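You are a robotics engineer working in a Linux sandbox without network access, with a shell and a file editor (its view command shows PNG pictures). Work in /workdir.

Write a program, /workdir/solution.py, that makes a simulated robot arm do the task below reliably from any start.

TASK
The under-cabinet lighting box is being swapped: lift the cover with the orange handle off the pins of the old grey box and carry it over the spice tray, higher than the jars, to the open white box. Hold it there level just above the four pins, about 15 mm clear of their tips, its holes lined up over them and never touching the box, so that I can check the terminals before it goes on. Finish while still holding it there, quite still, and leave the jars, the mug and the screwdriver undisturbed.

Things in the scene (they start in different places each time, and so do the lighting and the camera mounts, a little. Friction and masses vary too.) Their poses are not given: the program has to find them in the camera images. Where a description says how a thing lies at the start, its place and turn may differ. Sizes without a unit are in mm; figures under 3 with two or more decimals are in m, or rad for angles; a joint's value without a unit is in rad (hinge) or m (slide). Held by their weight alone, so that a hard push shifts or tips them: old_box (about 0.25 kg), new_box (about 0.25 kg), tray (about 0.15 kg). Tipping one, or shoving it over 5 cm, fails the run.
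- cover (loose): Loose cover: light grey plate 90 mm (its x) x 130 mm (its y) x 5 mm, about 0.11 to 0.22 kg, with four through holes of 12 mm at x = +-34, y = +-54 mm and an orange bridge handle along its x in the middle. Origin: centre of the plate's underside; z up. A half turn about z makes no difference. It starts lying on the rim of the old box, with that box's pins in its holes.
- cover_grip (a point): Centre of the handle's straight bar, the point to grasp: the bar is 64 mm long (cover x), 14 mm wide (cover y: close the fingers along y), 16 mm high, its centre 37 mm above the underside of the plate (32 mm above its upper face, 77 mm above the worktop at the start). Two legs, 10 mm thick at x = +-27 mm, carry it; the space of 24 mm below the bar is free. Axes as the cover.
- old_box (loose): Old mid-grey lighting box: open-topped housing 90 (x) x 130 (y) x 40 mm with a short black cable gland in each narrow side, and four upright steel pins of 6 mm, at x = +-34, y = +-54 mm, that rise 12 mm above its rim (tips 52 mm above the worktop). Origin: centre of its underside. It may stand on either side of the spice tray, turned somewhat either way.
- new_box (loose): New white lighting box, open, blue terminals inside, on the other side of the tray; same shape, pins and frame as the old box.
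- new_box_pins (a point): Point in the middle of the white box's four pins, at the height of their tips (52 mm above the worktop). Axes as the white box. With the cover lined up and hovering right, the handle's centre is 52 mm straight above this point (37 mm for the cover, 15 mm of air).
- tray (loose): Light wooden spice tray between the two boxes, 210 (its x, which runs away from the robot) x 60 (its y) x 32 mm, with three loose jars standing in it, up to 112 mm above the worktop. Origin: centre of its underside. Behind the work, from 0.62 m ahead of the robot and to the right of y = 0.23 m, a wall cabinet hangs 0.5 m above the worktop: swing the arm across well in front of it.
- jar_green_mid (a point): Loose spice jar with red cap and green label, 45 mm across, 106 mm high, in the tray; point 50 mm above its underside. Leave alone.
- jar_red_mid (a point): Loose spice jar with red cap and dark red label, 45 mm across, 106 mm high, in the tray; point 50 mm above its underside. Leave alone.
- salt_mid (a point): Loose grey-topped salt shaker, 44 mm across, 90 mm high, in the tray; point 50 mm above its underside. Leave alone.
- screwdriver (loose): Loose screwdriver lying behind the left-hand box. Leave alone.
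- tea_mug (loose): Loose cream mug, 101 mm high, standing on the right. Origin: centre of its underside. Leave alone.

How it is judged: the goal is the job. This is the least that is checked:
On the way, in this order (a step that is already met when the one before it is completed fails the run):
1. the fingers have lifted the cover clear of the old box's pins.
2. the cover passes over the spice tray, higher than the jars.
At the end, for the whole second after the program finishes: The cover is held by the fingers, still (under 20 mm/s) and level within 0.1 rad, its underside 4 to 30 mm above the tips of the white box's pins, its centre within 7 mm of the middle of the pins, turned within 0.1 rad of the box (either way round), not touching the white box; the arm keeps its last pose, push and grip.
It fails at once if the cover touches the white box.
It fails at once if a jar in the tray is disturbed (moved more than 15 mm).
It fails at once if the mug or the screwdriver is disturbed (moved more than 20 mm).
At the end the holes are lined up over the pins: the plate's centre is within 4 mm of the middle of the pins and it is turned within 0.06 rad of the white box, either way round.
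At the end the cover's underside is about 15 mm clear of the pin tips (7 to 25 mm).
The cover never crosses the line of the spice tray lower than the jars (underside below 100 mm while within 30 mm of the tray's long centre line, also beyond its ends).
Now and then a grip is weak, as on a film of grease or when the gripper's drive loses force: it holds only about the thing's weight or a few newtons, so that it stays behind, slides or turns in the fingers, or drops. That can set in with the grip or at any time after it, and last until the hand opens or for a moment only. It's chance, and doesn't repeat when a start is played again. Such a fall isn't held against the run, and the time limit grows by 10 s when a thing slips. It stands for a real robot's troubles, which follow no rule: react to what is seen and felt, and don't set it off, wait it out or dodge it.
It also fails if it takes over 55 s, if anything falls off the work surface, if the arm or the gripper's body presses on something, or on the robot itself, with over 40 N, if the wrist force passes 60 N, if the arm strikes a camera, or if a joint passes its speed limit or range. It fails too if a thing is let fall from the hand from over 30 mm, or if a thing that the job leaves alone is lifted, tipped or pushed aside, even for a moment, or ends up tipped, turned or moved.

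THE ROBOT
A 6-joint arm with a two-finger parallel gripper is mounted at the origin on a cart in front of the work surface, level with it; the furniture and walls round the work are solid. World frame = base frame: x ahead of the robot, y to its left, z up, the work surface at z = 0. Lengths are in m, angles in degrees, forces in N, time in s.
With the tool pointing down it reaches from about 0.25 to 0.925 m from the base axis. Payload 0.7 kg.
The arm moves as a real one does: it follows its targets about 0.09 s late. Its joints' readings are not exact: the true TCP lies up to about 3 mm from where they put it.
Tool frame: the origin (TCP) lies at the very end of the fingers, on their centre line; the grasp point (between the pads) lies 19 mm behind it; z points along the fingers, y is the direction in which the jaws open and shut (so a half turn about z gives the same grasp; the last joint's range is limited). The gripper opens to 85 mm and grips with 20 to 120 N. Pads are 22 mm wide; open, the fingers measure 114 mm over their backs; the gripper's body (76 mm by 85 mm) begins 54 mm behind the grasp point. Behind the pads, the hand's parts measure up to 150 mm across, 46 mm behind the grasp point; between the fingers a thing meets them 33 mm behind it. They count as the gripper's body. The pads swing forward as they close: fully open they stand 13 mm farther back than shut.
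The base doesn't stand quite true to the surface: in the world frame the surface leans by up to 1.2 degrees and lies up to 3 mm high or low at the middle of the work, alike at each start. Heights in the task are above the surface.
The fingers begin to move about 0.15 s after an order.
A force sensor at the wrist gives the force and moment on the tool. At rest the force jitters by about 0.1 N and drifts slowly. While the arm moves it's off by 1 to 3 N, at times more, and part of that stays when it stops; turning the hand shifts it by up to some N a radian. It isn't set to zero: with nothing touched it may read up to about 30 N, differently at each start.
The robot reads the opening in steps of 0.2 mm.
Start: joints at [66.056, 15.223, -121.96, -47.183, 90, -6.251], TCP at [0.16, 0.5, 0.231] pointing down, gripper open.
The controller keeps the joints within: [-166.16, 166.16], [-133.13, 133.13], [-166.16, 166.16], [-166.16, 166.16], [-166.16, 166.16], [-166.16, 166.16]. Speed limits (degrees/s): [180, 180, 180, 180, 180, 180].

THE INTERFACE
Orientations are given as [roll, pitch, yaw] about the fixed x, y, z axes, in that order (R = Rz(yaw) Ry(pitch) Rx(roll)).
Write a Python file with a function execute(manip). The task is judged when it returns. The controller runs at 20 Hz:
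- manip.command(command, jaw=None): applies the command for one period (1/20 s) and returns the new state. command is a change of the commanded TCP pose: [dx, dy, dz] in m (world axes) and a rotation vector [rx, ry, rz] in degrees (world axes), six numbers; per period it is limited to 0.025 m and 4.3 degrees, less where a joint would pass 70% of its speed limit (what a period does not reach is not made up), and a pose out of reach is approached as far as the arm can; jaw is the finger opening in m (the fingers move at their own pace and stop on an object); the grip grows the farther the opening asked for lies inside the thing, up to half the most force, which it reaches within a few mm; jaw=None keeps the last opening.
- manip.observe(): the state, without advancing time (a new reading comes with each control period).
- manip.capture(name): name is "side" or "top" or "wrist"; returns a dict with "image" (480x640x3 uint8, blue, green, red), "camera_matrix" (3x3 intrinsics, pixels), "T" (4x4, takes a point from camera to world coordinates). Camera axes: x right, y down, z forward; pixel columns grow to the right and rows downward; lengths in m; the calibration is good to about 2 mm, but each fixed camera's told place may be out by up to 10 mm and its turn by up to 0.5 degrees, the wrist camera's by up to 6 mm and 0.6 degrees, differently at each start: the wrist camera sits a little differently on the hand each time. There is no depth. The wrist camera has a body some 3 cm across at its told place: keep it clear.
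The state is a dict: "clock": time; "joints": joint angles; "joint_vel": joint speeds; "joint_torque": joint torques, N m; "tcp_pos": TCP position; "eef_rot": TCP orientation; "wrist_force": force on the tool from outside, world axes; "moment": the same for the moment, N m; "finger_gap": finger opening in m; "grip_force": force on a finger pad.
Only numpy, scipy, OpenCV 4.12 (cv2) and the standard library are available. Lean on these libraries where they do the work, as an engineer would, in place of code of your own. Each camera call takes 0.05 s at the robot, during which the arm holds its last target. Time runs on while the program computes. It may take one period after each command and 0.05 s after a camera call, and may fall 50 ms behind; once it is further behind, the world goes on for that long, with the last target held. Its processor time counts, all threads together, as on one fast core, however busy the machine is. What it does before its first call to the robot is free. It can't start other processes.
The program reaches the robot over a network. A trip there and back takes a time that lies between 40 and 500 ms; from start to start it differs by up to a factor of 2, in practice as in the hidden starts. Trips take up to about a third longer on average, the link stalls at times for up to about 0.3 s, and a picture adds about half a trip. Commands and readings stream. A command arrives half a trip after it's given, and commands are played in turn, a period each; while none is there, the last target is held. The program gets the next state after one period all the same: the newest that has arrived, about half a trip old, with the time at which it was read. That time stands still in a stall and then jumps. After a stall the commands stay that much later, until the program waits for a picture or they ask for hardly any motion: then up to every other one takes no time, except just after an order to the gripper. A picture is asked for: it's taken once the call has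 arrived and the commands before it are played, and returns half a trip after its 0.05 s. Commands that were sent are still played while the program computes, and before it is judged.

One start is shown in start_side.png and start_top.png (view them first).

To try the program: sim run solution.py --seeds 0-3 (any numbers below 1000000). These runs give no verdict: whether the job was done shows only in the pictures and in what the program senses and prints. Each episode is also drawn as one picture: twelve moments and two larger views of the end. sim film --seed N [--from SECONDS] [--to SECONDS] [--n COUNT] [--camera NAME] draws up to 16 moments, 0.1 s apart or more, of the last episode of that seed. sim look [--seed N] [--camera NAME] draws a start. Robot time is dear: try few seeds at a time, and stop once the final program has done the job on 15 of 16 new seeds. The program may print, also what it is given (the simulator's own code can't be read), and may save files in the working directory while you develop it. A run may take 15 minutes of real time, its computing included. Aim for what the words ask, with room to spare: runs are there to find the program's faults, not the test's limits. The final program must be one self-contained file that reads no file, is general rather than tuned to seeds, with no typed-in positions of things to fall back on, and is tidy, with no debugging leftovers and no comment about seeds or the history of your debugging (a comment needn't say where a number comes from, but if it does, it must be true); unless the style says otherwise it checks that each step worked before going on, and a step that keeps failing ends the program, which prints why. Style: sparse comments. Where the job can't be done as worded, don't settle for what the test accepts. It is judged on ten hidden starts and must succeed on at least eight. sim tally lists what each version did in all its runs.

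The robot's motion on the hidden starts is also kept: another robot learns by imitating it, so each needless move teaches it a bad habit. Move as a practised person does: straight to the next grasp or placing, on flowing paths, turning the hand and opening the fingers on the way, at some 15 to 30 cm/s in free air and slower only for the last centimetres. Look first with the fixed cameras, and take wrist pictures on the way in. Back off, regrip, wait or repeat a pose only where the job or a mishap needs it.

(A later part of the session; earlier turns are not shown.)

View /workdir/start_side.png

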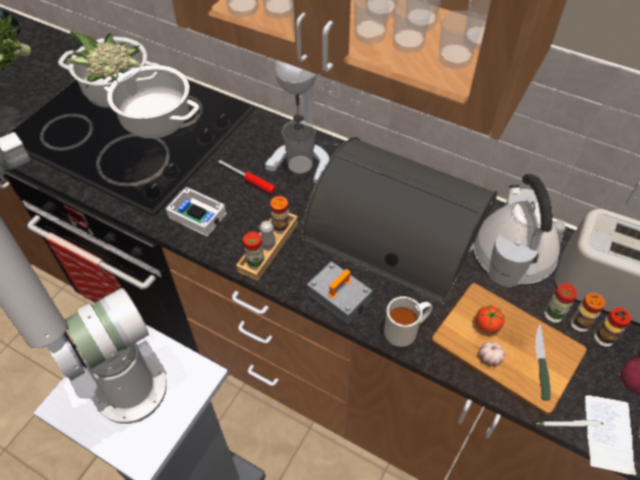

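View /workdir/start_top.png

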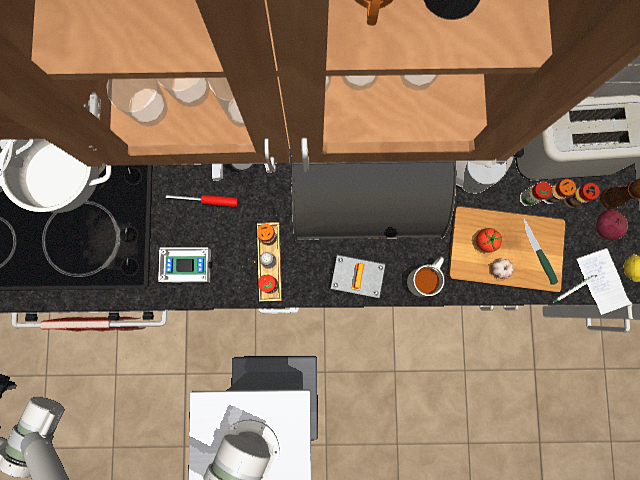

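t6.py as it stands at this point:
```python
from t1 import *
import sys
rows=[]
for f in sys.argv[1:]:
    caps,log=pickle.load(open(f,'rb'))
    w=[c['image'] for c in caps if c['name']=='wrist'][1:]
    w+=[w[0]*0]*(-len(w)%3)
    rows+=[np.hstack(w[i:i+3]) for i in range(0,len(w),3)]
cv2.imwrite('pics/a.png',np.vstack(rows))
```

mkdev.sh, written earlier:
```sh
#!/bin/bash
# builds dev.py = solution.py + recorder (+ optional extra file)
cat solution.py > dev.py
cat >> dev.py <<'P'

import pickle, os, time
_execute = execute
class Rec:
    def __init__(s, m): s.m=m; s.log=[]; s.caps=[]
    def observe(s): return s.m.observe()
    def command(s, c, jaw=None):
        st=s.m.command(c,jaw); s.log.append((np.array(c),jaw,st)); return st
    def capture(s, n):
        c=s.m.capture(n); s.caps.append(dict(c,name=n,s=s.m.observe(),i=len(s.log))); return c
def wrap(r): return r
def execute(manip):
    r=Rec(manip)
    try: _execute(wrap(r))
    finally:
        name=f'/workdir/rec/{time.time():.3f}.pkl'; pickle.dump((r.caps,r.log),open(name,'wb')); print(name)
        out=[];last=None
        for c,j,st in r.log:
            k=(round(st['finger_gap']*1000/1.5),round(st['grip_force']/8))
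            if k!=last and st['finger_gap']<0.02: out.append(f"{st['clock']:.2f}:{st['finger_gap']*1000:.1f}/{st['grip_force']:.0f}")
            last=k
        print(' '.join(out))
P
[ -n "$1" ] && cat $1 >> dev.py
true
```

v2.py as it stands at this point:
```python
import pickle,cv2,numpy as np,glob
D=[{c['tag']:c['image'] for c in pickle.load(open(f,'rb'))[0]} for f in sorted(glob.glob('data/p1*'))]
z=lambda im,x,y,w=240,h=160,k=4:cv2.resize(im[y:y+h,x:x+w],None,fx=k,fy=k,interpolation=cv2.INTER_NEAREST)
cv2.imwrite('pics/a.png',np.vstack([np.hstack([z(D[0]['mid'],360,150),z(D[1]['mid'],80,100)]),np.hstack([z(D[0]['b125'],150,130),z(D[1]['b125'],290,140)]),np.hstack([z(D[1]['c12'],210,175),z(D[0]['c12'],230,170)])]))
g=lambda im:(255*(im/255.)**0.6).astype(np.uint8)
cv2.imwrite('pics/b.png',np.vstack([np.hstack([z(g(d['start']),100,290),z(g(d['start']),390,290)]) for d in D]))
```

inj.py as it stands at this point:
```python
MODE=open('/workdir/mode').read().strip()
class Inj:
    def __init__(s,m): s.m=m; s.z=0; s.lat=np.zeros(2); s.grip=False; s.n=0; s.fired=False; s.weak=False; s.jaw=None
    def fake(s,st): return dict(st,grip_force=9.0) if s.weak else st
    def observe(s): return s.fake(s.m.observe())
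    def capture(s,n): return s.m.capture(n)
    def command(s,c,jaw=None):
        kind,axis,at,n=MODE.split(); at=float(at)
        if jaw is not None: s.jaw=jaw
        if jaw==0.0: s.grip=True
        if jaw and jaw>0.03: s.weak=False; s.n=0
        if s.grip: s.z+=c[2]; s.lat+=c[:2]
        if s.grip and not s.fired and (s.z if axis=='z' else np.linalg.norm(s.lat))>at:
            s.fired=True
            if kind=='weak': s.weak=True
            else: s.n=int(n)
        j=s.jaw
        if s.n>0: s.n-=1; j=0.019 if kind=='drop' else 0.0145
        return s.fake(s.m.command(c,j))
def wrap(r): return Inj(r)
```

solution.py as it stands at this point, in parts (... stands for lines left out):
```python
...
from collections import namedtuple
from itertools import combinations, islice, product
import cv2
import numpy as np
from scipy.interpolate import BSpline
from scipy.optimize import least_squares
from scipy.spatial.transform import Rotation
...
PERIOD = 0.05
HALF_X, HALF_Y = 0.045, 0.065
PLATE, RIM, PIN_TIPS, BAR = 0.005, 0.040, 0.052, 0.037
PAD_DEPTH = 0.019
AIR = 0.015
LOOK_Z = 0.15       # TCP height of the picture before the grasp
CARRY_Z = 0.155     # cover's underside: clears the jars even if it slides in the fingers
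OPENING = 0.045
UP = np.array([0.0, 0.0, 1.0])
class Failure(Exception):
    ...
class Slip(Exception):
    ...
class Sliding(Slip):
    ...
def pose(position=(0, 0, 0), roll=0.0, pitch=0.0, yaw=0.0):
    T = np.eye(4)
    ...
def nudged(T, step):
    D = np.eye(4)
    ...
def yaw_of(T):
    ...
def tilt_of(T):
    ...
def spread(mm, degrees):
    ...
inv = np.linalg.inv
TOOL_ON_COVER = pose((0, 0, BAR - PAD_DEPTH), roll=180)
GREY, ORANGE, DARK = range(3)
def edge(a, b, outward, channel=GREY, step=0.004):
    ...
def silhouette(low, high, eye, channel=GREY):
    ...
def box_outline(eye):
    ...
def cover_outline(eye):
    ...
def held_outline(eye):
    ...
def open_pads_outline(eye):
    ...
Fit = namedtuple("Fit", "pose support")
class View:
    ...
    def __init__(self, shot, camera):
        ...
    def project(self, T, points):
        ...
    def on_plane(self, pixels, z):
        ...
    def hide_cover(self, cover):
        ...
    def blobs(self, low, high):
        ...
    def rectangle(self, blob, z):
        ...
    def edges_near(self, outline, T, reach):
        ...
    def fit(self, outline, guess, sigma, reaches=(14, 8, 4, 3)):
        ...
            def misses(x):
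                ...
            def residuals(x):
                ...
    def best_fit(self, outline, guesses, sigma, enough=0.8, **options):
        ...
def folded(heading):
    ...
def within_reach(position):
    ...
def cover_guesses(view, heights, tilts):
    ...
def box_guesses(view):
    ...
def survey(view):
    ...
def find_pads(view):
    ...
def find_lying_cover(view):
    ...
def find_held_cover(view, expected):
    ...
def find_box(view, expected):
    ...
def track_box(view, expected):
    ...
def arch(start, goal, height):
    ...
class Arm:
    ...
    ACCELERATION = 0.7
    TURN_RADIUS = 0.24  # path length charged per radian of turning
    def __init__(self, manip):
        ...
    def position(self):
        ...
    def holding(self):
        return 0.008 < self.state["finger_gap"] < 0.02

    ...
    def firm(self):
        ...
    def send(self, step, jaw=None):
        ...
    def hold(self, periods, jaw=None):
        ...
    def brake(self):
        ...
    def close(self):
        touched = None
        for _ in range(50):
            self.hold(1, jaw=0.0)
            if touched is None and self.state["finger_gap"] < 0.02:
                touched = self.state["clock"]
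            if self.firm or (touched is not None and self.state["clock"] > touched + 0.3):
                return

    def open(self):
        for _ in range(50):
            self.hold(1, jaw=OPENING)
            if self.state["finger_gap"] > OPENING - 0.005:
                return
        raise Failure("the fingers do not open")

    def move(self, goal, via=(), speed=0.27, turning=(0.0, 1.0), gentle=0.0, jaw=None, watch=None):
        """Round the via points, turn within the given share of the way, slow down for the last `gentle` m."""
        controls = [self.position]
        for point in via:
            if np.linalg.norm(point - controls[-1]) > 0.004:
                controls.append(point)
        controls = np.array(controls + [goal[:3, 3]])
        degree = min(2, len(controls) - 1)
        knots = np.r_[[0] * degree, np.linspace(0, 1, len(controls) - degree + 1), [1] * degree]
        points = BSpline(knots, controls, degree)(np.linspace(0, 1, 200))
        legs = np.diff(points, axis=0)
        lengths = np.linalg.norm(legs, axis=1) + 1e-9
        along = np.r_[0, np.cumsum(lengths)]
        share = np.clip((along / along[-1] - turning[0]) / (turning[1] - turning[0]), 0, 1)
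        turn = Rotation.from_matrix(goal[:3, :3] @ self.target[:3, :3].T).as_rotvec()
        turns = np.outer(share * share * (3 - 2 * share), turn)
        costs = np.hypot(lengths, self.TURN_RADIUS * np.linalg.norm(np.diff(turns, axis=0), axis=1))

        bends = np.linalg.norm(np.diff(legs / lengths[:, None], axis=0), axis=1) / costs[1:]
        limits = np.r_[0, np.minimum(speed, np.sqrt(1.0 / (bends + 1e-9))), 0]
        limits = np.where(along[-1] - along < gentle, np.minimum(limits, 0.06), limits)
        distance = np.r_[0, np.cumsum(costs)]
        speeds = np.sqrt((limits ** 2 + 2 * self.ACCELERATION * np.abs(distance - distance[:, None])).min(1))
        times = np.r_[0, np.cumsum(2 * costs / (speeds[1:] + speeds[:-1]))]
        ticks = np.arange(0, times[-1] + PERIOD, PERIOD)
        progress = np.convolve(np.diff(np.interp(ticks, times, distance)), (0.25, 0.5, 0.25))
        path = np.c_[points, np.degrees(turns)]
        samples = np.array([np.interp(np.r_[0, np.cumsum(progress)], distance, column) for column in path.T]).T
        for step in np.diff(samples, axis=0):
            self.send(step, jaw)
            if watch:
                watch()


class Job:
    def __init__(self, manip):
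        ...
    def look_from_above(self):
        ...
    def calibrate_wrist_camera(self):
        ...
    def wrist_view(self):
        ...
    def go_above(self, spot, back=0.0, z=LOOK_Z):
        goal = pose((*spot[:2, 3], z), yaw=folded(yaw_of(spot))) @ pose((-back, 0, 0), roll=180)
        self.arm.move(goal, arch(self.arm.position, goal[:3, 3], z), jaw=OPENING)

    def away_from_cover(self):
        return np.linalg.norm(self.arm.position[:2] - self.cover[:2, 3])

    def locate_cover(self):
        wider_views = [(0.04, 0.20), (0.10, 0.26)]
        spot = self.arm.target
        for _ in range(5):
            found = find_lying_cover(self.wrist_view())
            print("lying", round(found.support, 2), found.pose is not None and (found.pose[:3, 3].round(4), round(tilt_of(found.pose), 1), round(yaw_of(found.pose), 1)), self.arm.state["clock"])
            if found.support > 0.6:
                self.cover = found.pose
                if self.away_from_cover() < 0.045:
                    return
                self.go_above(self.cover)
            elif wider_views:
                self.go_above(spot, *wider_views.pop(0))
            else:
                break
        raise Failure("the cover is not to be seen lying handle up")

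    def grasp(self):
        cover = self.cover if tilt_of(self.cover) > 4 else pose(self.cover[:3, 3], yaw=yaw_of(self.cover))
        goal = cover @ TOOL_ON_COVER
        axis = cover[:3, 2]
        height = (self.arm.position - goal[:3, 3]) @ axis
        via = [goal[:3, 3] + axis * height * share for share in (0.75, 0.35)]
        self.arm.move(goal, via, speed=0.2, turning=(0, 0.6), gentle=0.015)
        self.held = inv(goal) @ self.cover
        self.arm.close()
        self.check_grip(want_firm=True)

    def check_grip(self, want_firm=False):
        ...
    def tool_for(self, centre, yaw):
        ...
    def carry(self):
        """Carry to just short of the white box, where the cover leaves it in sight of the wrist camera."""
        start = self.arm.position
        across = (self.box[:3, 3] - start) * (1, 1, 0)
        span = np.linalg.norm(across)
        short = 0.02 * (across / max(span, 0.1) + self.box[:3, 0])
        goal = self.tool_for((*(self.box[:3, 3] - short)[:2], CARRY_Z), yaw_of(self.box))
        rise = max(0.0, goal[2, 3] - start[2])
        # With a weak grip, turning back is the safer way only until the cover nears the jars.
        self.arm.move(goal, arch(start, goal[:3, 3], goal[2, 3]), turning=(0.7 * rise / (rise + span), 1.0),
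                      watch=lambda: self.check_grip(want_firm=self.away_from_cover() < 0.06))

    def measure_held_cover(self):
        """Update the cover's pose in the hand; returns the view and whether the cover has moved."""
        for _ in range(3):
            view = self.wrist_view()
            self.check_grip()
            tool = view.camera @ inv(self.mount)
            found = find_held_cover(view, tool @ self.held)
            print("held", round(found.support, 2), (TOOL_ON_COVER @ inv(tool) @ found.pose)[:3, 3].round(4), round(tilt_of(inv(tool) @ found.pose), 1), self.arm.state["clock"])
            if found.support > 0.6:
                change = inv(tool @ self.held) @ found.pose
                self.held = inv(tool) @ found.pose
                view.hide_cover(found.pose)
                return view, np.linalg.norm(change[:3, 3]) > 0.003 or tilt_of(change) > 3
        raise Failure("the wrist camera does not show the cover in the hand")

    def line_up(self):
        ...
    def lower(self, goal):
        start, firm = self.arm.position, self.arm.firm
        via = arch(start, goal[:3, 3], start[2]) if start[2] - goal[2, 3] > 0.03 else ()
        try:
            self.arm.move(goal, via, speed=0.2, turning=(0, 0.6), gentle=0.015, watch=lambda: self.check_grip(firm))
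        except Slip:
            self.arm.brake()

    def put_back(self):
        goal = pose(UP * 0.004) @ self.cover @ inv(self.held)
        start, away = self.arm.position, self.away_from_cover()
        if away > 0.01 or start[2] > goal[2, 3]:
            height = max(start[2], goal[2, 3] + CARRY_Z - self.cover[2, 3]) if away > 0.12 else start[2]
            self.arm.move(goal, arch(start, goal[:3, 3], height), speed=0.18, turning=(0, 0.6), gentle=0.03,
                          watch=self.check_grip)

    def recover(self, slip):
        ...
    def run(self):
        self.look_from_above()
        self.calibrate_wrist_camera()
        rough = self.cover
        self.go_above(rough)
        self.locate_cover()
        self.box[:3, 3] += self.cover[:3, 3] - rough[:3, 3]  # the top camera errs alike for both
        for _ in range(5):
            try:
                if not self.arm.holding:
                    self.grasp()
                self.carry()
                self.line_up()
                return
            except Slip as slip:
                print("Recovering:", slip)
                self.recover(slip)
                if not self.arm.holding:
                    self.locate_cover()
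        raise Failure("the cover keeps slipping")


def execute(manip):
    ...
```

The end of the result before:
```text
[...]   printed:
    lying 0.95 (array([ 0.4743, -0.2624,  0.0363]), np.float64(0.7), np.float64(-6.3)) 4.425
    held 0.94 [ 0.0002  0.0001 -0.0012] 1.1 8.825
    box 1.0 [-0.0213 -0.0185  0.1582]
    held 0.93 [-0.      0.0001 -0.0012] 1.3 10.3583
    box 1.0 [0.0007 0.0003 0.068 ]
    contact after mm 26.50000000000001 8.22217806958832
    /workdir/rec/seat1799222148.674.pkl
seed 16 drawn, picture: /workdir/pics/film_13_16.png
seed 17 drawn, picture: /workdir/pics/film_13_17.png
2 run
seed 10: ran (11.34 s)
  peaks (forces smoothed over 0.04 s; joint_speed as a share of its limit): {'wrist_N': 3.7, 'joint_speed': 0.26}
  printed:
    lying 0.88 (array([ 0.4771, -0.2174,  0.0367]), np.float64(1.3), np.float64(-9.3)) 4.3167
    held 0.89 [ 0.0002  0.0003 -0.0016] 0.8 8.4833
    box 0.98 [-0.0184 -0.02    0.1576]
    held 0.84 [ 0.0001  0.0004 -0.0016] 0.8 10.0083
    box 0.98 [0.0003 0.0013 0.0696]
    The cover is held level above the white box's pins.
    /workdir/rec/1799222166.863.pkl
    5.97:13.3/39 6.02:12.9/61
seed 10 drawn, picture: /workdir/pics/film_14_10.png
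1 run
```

```bash
cd /workdir; python3 - <<'E'
import pickle,glob,cv2,numpy as np
cv2.imwrite('pics/a.png',np.vstack([cv2.resize(pickle.load(open(f,'rb'))[0][-1]['image'][160:270,150:520],None,fx=4,fy=4,interpolation=cv2.INTER_CUBIC) for f in glob.glob('rec/seat*')]))
E
./mkdev.sh inj.py
t(){ echo "== $1"; echo "$1" > mode; sim run dev.py --seeds $2 | sed 's/np.float64//g'; }
t "drop z 0.003 30" 18; t "weak z 0.03 0" 19; t "drop z 0.07 30" 20; t "slide lat 0.1 3" 21
```

View /workdir/pics/a.png

```text
== drop z 0.003 30
seed 18: ran (13.37 s, 0.07 s of it while the program computed)
  peaks (forces smoothed over 0.04 s; joint_speed as a share of its limit): {'wrist_N': 3.3, 'joint_speed': 0.27}
  printed:
    lying 0.82 (array([0.5042, 0.091 , 0.0376]), (1.2), (-4.9)) 3.5667
    Recovering: the grip is weak
    held 0.73 [-0.001  -0.0001 -0.0438] 1.0 5.9167
    lying 0.78 (array([0.5015, 0.091 , 0.0373]), (1.0), (-4.9)) 6.65
    held 0.83 [ 0.      0.0001 -0.0014] 0.3 10.5167
    box 1.0 [-0.0217  0.023   0.1591]
    held 0.79 [-0.0001  0.0001 -0.001 ] 1.2 12.0417
    box 1.0 [ 0.0004 -0.      0.0686]
    The cover is held level above the white box's pins.
    /workdir/rec/1799222194.689.pkl
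    5.06:14.3/1 5.11:12.9/61 5.46:14.3/0 5.51:18.8/0 7.85:14.3/0 7.91:12.9/61
seed 18 drawn, picture: /workdir/pics/film_15_18.png
1 run
== weak z 0.03 0
seed 19: ran (15.24 s, 0.06 s of it while the program computed)
  peaks (forces smoothed over 0.04 s; joint_speed as a share of its limit): {'wrist_N': 3.66, 'joint_speed': 0.27}
  printed:
    lying 0.87 (array([0.5244, 0.149 , 0.0378]), (1.0), (-23.6)) 3.8583
    Recovering: the grip is weak
    held 0.94 [-0.0008 -0.0001 -0.0015] 0.4 6.3667
    lying 0.76 (array([0.5257, 0.15  , 0.0372]), (0.4), (-23.4)) 8.0667
    held 0.87 [-0.0006 -0.     -0.0012] 0.3 12.3083
    box 1.0 [-0.0142  0.0204  0.159 ]
    held 0.89 [-0.0006 -0.0001 -0.0012] 0.3 13.8833
    box 1.0 [ 0.0007 -0.0001  0.0692]
    The cover is held level above the white box's pins.
    /workdir/rec/1799222215.617.pkl
    5.41:17.9/0 5.46:12.8/62 7.57:17.6/0 8.96:19.3/0 9.02:12.9/61
seed 19 drawn, picture: /workdir/pics/film_16_19.png
1 run
== drop z 0.07 30
seed 20: ran (10.43 s, 2.35 s of it while the program computed)
  peaks (forces smoothed over 0.04 s; joint_speed as a share of its limit): {'wrist_N': 3.54, 'joint_speed': 0.27}
  printed:
    lying 0.83 (array([0.4875, 0.167 , 0.0384]), (1.5), (12.8)) 3.25
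    Recovering: the grip is weak
    held 0.4 [ 0.0115  0.0003 -0.0044] 0.9 6.1167
    held 0.4 [ 0.0116  0.0011 -0.0041] 1.4 7.1917
    held 0.42 [ 0.0113  0.0033 -0.009 ] 1.3 8.2917
    Stopped: the wrist camera does not show the cover in the hand
    /workdir/rec/1799222234.711.pkl
    4.79:13.3/38 4.85:12.9/61 5.60:16.4/0 5.65:18.9/0
seed 20 drawn, picture: /workdir/pics/film_17_20.png
1 run
== slide lat 0.1 3
seed 21: ran (12.67 s)
  peaks (forces smoothed over 0.04 s; joint_speed as a share of its limit): {'wrist_N': 3.0, 'joint_speed': 0.29}
  printed:
    lying 0.81 (array([ 0.4314, -0.2421,  0.0372]), (0.8), (-0.6)) 4.4417
    Recovering: the handle is not between the fingers
    lying 0.0 False 8.7083
    lying 0.0 False 9.8
    lying 0.0 False 11.325
    Stopped: the cover is not to be seen lying handle up
    /workdir/rec/1799222257.509.pkl
    6.00:13.3/38 6.04:12.9/61 7.33:13.4/34 7.39:14.4/0 7.54:6.1/0 7.59:0.5/0 8.10:6.0/0 8.15:13.3/0 8.19:19.6/0
seed 21 drawn, picture: /workdir/pics/film_18_21.png
1 run
```

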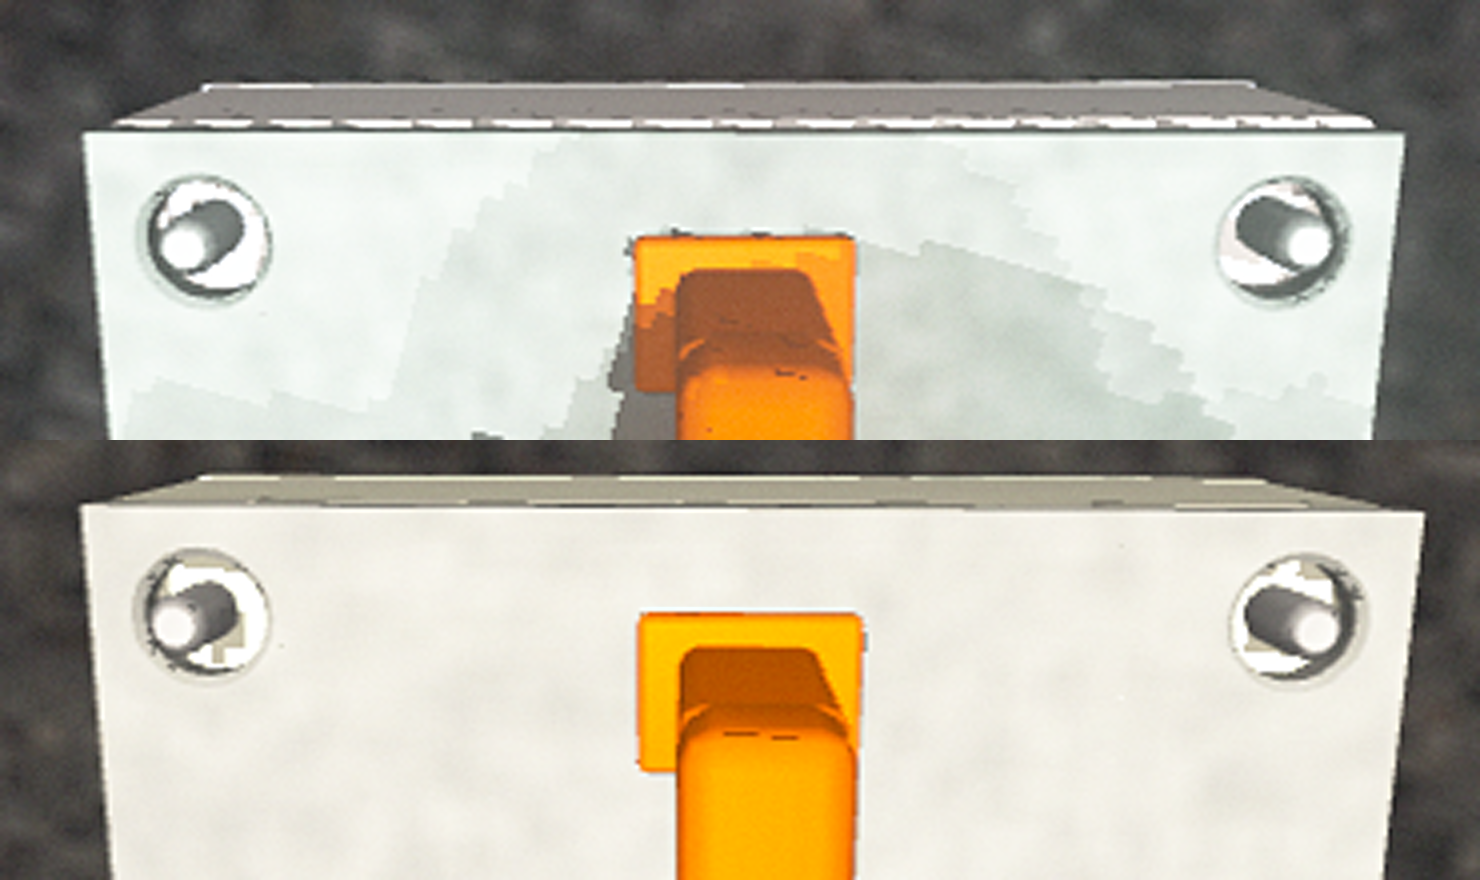

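```bash
cd /workdir; python3 t6.py rec/1799222257.509.pkl rec/1799222234.711.pkl
```

View /workdir/pics/a.png

View /workdir/pics/film_18_21.png

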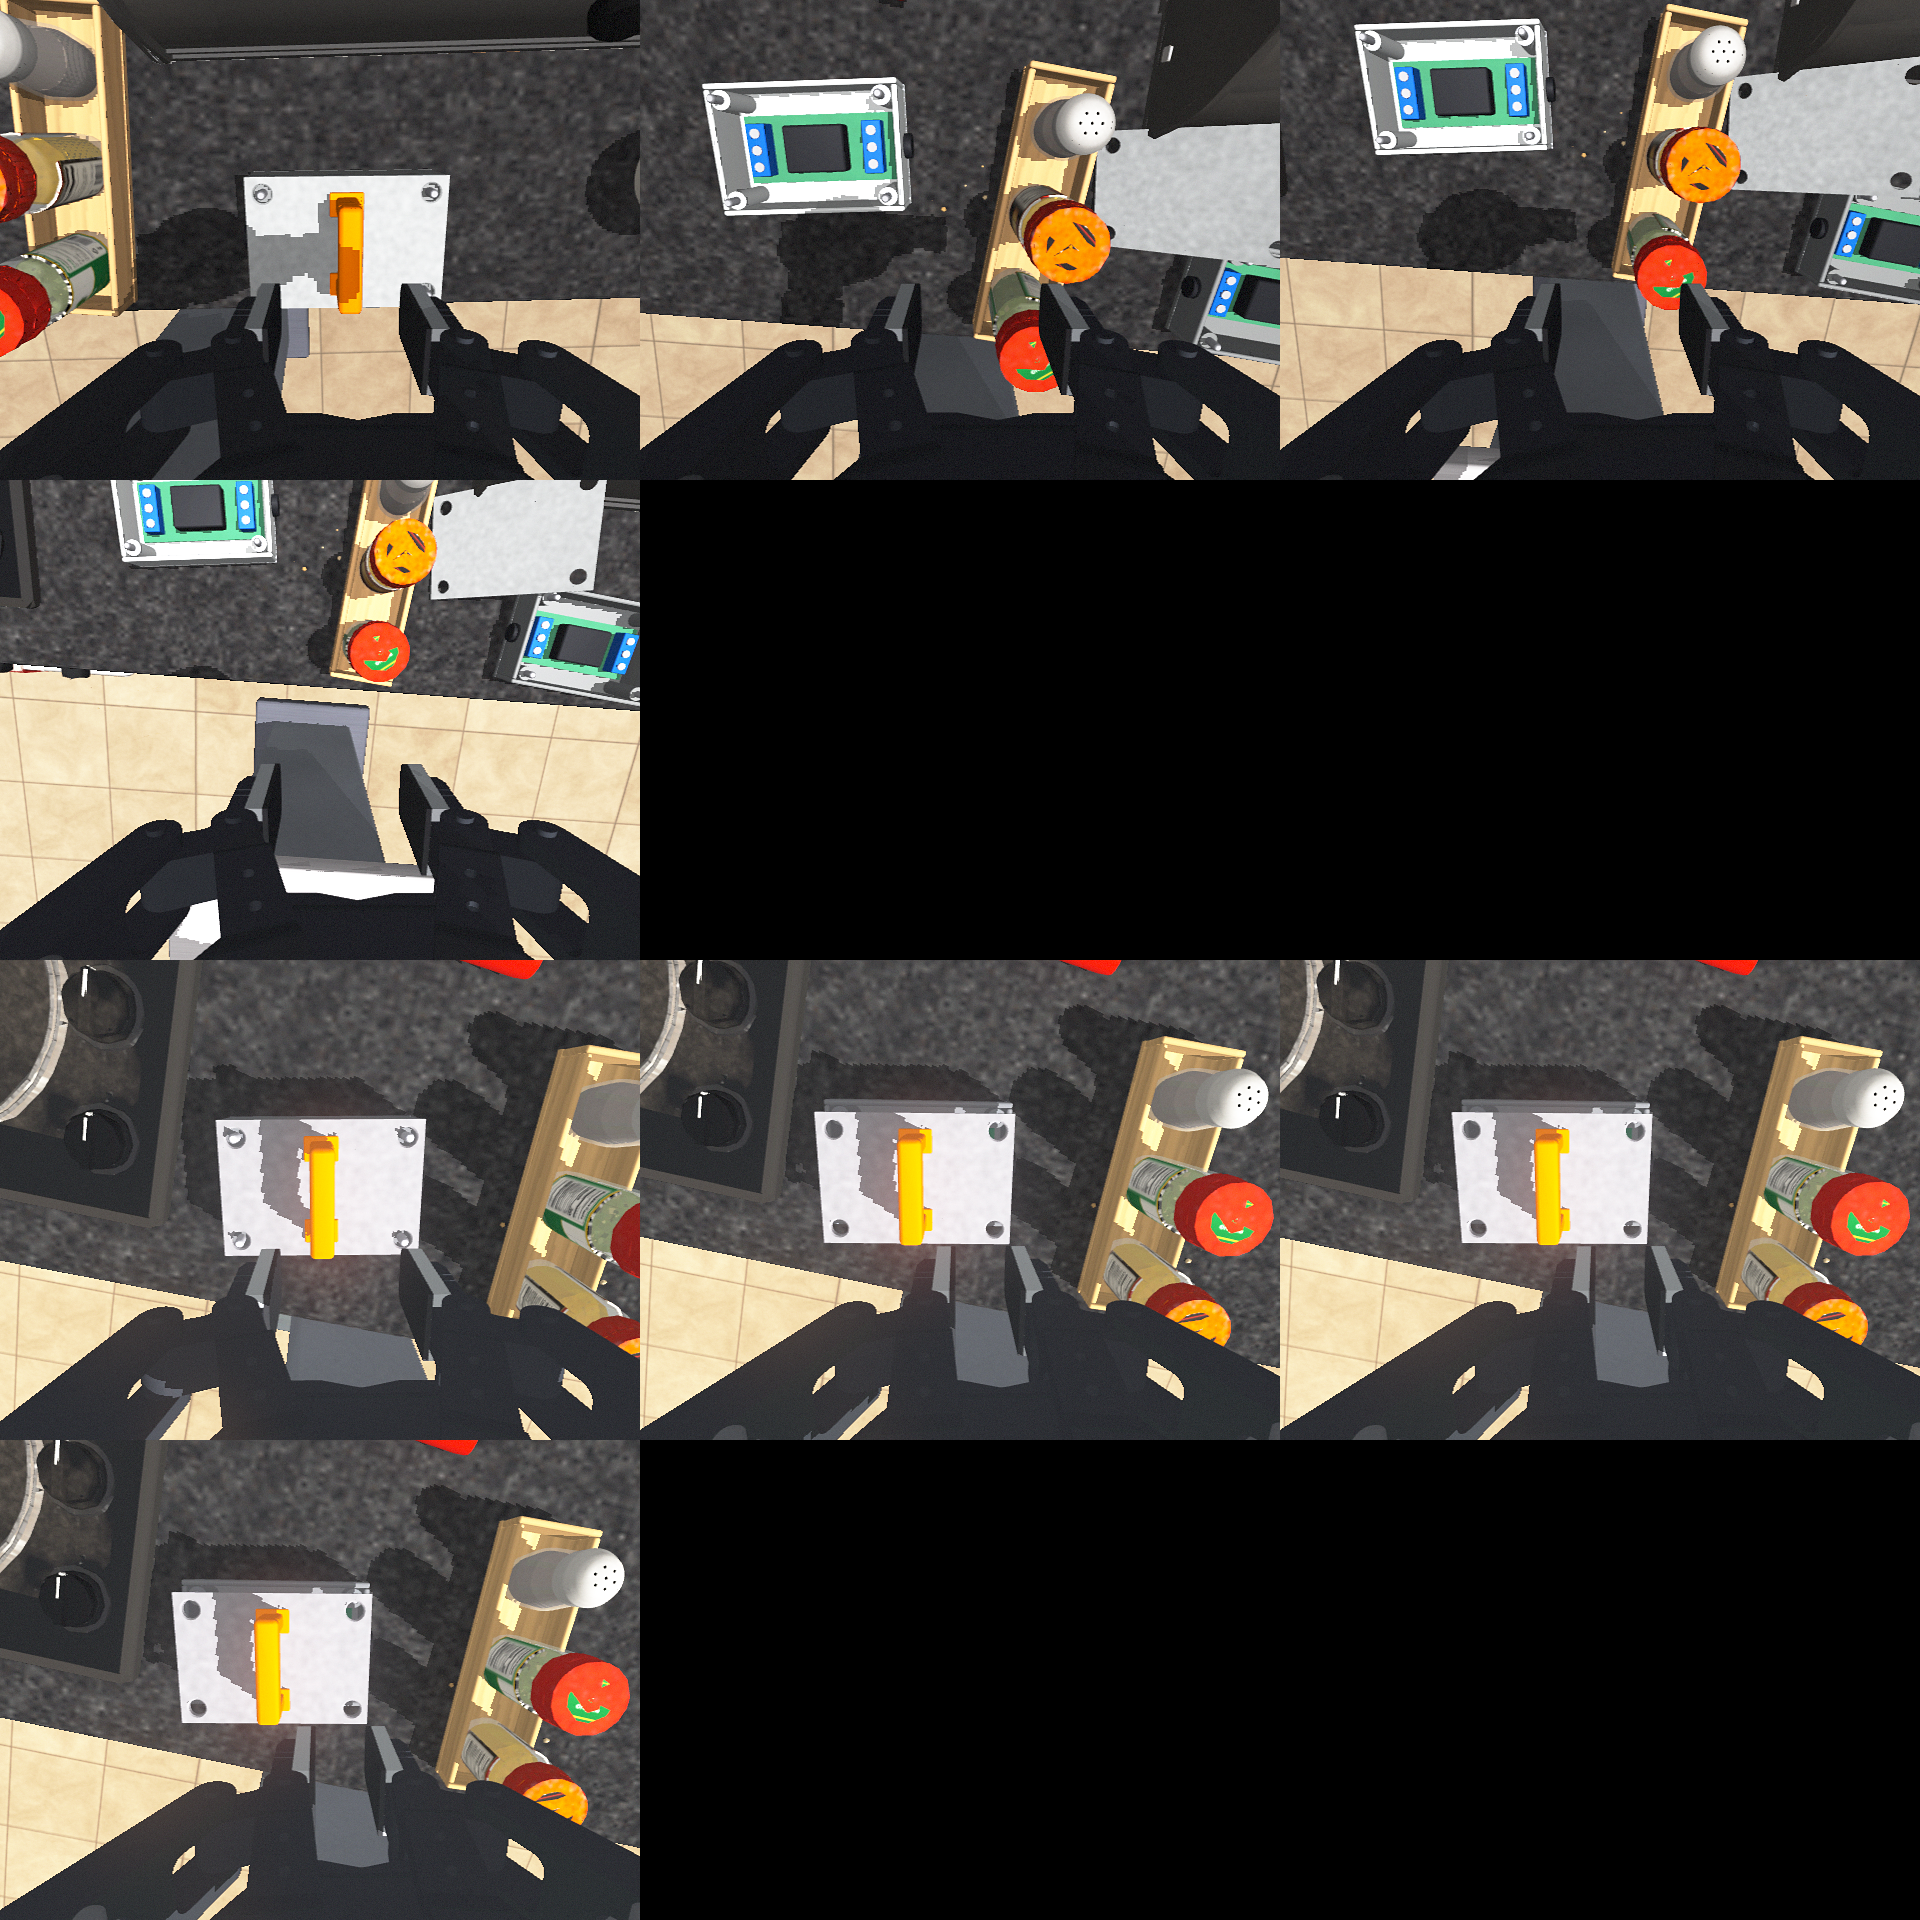

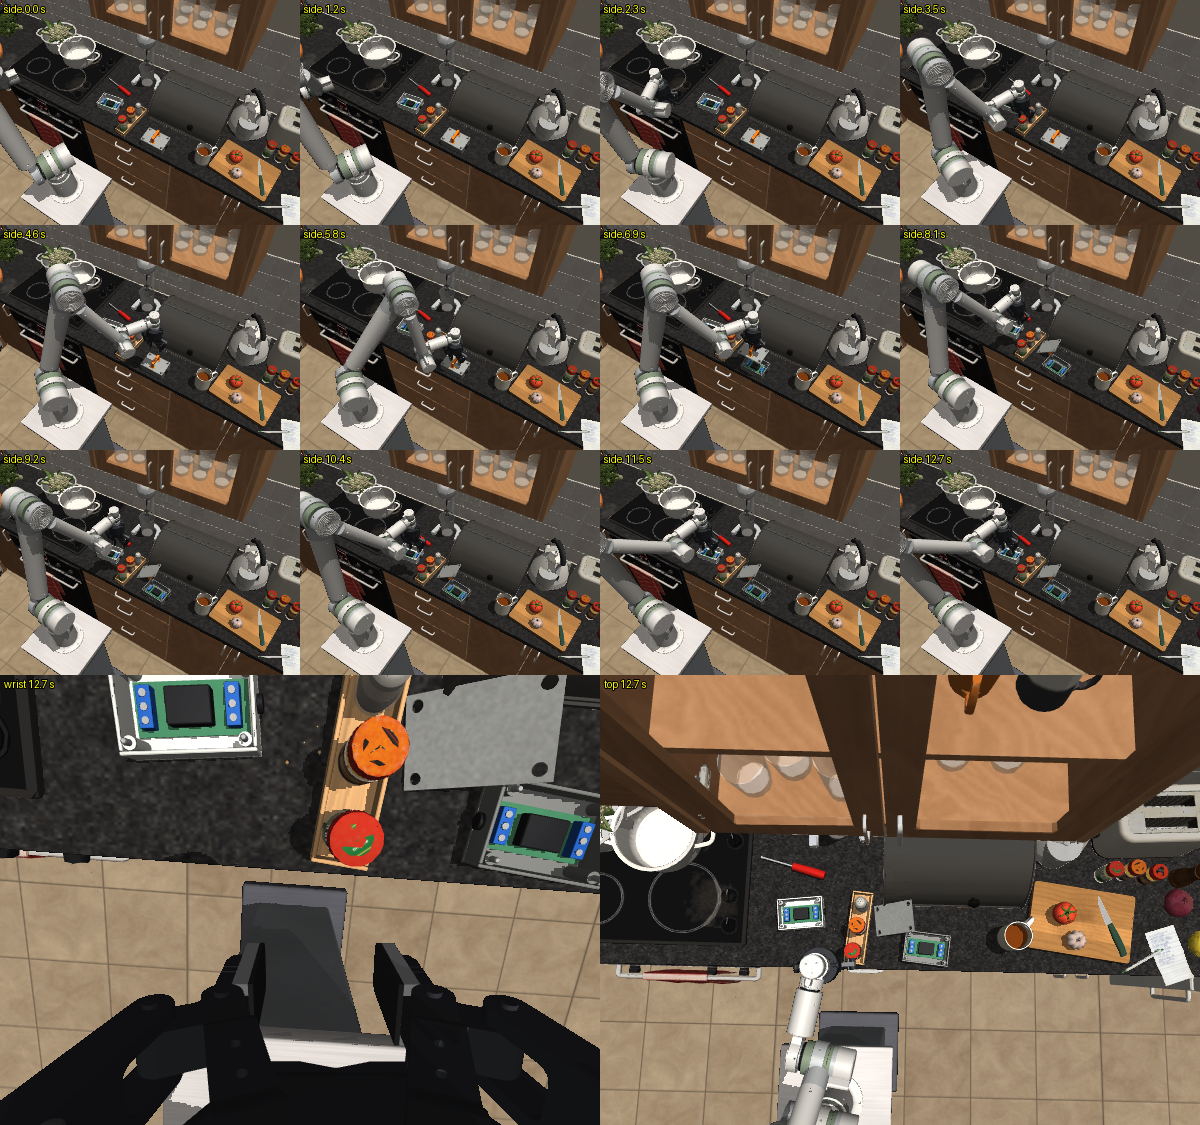

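```bash
cd /workdir; python3 - <<'E'
s=open('solution.py').read()
s=s.replace('return 0.008 < self.state["finger_gap"] < 0.02','return 0.009 < self.state["finger_gap"] < 0.016')
s=s.replace('touched is None and self.state["finger_gap"] < 0.02','touched is None and self.state["finger_gap"] < 0.016')
s=s.replace('''    def locate_cover(self):
        wider_views = [(0.04, 0.20), (0.10, 0.26)]
        spot = self.arm.target
''','''    def locate_cover(self, spot):
        wider_views = [(0.03, 0.20), (0.09, 0.26)]
''')
s=s.replace("        self.locate_cover()\n        self.box","        self.locate_cover(rough)\n        self.box")
s=s.replace('''                self.recover(slip)
                if not self.arm.holding:
                    self.locate_cover()''','''                spot = pose(self.arm.state["tcp_pos"], yaw=self.arm.state["eef_rot"][2])
                self.recover(slip)
                if not self.arm.holding:
                    self.locate_cover(spot)''')
s=s.replace('''            if found.support > 0.6:
                change = inv(tool @ self.held) @ found.pose
''','''            if found.support > 0.6:
                if (inv(tool) @ found.pose @ (0, 0, BAR, 1))[2] > 0.01:
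                    raise Slip("the cover has left the fingers")
                change = inv(tool @ self.held) @ found.pose
''')
s=s.replace('''> 0.003 or tilt_of(change) > 3
''','''> 0.003 or tilt_of(change) > 3
            self.check_grip(want_firm=True)
''')
open('solution.py','w').write(s)
E
sed -i 's/j=0.019 if kind==.drop. else 0.0145/j=0.019 if kind=="drop" else 0.0142/' inj.py
./mkdev.sh inj.py
t(){ echo "== $1"; echo "$1" > mode; sim run dev.py --seeds $2 | sed 's/np.float64//g'; }
t "drop z 0.07 8" 20; t "drop lat 0.012 8" 24;  t "slide z 0.02 2" 22; t "weak lat 0.15 0" 23
```

```text
== drop z 0.07 8
seed 20: ran (14.39 s)
  peaks (forces smoothed over 0.04 s; joint_speed as a share of its limit): {'wrist_N': 3.54, 'joint_speed': 0.27}
  printed:
    lying 0.83 (array([0.4875, 0.167 , 0.0384]), (1.5), (12.8)) 3.25
    Recovering: the handle is not between the fingers
    lying 0.94 (array([0.4798, 0.1655, 0.0504]), (1.9), (12.6)) 6.7917
    held 0.89 [ 0.0012  0.0005 -0.0016] 1.5 11.5083
    box 1.0 [-0.0111  0.0154  0.1588]
    held 0.88 [ 0.0012  0.0005 -0.0017] 1.2 13.05
    box 0.98 [-0.0005 -0.0007  0.0683]
    The cover is held level above the white box's pins.
    /workdir/rec/1799222307.577.pkl
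    4.79:13.3/38 4.85:12.9/61 5.60:16.4/0 5.65:18.9/0 6.00:15.4/0 6.03:10.6/0 6.09:8.1/0 6.14:15.3/0 8.44:19.3/0 8.49:12.9/62
seed 20 drawn, picture: /workdir/pics/film_19_20.png
1 run
== drop lat 0.012 8
seed 24: ran (16.19 s, 1.11 s of it while the program computed)
  peaks (forces smoothed over 0.04 s; joint_speed as a share of its limit): {'wrist_N': 3.87, 'joint_speed': 0.34}
  printed:
    lying 0.94 (array([0.4433, 0.1108, 0.0387]), (0.6), (-20.8)) 3.4167
    Recovering: the handle is not between the fingers
    lying 0.71 (array([0.4375, 0.06  , 0.0449]), (15.4), (-15.6)) 6.925
    lying 0.61 (array([0.438 , 0.0598, 0.0453]), (15.6), (-15.7)) 7.9833
    held 0.9 [ 0.0001  0.     -0.0018] 0.9 13.3333
    box 1.0 [-0.0253  0.019   0.158 ]
    held 0.93 [-0.0002 -0.     -0.0014] 0.1 14.8667
    box 0.98 [0.0008 0.0005 0.069 ]
    The cover is held level above the white box's pins.
    /workdir/rec/1799222332.370.pkl
    4.91:15.4/0 4.97:12.9/60 5.27:12.9/60 5.91:13.4/32 5.95:18.3/0 6.01:18.9/0 6.31:18.4/0 6.35:13.1/0 6.41:6.1/0 6.46:12.8/0 10.64:14.3/1 10.69:12.9/61
seed 24 drawn, picture: /workdir/pics/film_20_24.png
1 run
== slide z 0.02 2
seed 22: ran (14.46 s)
  peaks (forces smoothed over 0.04 s; joint_speed as a share of its limit): {'wrist_N': 3.47, 'joint_speed': 0.29}
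  printed:
    lying 0.87 (array([0.4794, 0.1215, 0.0382]), (0.9), (8.8)) 3.4417
    Recovering: the handle is not between the fingers
    lying 0.9 (array([0.4718, 0.1208, 0.0502]), (0.9), (8.9)) 7.0167
    held 0.96 [ 0.0002  0.0003 -0.0017] 0.3 11.5
    box 1.0 [-0.0152  0.0199  0.1586]
    held 0.96 [ 0.0001  0.0002 -0.0017] 0.2 13.1083
    box 0.98 [ 0.0003 -0.0005  0.0694]
    The cover is held level above the white box's pins.
    /workdir/rec/1799222356.828.pkl
    4.98:12.9/61 5.79:4.6/0 5.83:0.3/0 6.38:1.3/0 6.43:9.6/0 6.48:17.1/0 8.75:19.3/0 8.78:14.3/0 8.85:12.9/61
seed 22 drawn, picture: /workdir/pics/film_21_22.png
1 run
== weak lat 0.15 0
seed 23: ran (12.23 s)
  peaks (forces smoothed over 0.04 s; joint_speed as a share of its limit): {'wrist_N': 3.08, 'joint_speed': 0.24}
  printed:
    lying 0.85 (array([ 0.4568, -0.3065,  0.0366]), (1.3), (0.7)) 4.7083
    held 0.93 [ 0.0011  0.0001 -0.0016] 1.4 9.1917
    box 1.0 [-0.0174 -0.0182  0.1595]
    held 0.93 [ 0.0009  0.0001 -0.0015] 1.6 10.875
    box 1.0 [-0.0002  0.0009  0.0677]
    The cover is held level above the white box's pins.
    /workdir/rec/1799222377.880.pkl
    6.25:15.4/0 6.31:12.9/61
seed 23 drawn, picture: /workdir/pics/film_22_23.png
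1 run
```

```bash
cd /workdir; python3 - <<'E'
s=open('solution.py').read()
s=s.replace("gentle=0.0, jaw","gentle=(0.0, 0.0), jaw").replace("slow down for the last `gentle` m.","go slowly for the `gentle` first and last m.")
s=s.replace("np.where(along[-1] - along < gentle, np","np.where((along < gentle[0]) | (along[-1] - along < gentle[1]), np")
s=s.replace("gentle=0.015","gentle=(0, 0.015)").replace("gentle=0.03","gentle=(0, 0.03)")
s=s.replace('''1.0),
                      watch=lambda: self.check_grip(want''','''1.0),
                      gentle=(0.015, 0), watch=lambda: self.check_grip(want''')
open('solution.py','w').write(s)
E
cat > off.py <<'E'
def grasp(self):
    cover = pose(self.cover[:3, 3], yaw=yaw_of(self.cover))
    dx,dz,p=map(float,open('/workdir/mode').read().split())
    goal = cover @ pose((dx,0,BAR+dz),pitch=p) @ pose((0,0,-BAR)) @ TOOL_ON_COVER
    self.arm.move(goal, [goal[:3,3]+UP*0.05,goal[:3,3]+UP*0.025], speed=0.15, turning=(0, 0.6), gentle=(0,0.015))
    self.held = inv(TOOL_ON_COVER); self.arm.close()
Job.grasp=grasp
E
./mkdev.sh off.py
t(){ echo "== $1"; echo "$1" > mode; sim run dev.py --seeds $2 | sed 's/np.float64//g'; }
t "0.004 0.015 -12" 25; t "-0.003 0.008 15" 26
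python3 - <<'E'
import pickle,glob,cv2,numpy as np
fs=['rec/1799222332.370.pkl']+sorted(glob.glob('rec/1*'))[-2:]
rows=[]
for k,f in enumerate(fs):
    caps,log=pickle.load(open(f,'rb'));w=[c['image'] for c in caps if c['name']=='wrist']
    rows.append(np.hstack(w[2:4]))
cv2.imwrite('pics/a.png',np.vstack(rows))
np.set_printoptions(precision=1,suppress=True)
i=[i for i,l in enumerate(log) if l[1]==0.0][-1]
print(np.array([l[2]['tcp_pos']-log[i][2]['tcp_pos'] for l in log[i:i+22]]).T*1000)
E
```

View /workdir/pics/a.png

```text
== 0.004 0.015 -12
seed 25: ran (12.95 s, 0.17 s of it while the program computed)
  peaks (forces smoothed over 0.04 s; joint_speed as a share of its limit): {'wrist_N': 3.59, 'joint_speed': 0.45}
  printed:
    lying 0.73 (array([ 0.4734, -0.3083,  0.0364]), (1.5), (-6.3)) 4.8
    held 0.88 [-0.0153  0.0007 -0.0149] 12.4 9.9083
    box 1.0 [-0.0324 -0.0227  0.1437]
    held 0.92 [-0.0152  0.0005 -0.015 ] 12.4 11.5833
    box 0.0 [0.0004 0.0007 0.0674]
    The cover is held level above the white box's pins.
    /workdir/rec/1799222414.933.pkl
    6.59:12.1/61 6.95:12.1/60 10.93:12.6/40 10.99:12.8/37
seed 25 drawn, picture: /workdir/pics/film_23_25.png
1 run
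== -0.003 0.008 15
seed 26: ran (12.27 s, 0.1 s of it while the program computed)
  peaks (forces smoothed over 0.04 s; joint_speed as a share of its limit): {'wrist_N': 6.46, 'joint_speed': 0.25}
  printed:
    lying 0.92 (array([ 0.4445, -0.3086,  0.0366]), (1.5), (5.1)) 4.375
    held 0.89 [ 0.0151  0.0003 -0.0066] 13.9 9.2667
    box 1.0 [-0.0031 -0.0203  0.1534]
    held 0.93 [ 0.0151  0.0003 -0.0066] 13.8 10.9333
    box 1.0 [0.0002 0.0014 0.0689]
    The cover is held level above the white box's pins.
    /workdir/rec/1799222435.245.pkl
    6.08:17.9/0 6.12:12.6/61
seed 26 drawn, picture: /workdir/pics/film_24_26.png
1 run
[[  0.    0.    0.    0.    0.    0.   -0.3  -1.5  -2.1  -2.4  -2.8  -3.
   -2.7  -2.4  -2.3  -2.4  -2.3  -2.1  -1.4  -0.7   0.4   1.6]
 [  0.   -0.   -0.   -0.   -0.   -0.    0.2   1.2   1.6   1.8   2.2   2.3
    2.1   1.9   1.8   1.8   1.8   1.7   2.6   4.6   9.   14.1]
 [  0.    0.    0.    0.    0.    0.    0.1   1.2   3.7   6.4   9.9  13.2
   19.2  25.8  33.8  43.4  56.6  64.7  80.5  89.   97.2 102.4]]
```

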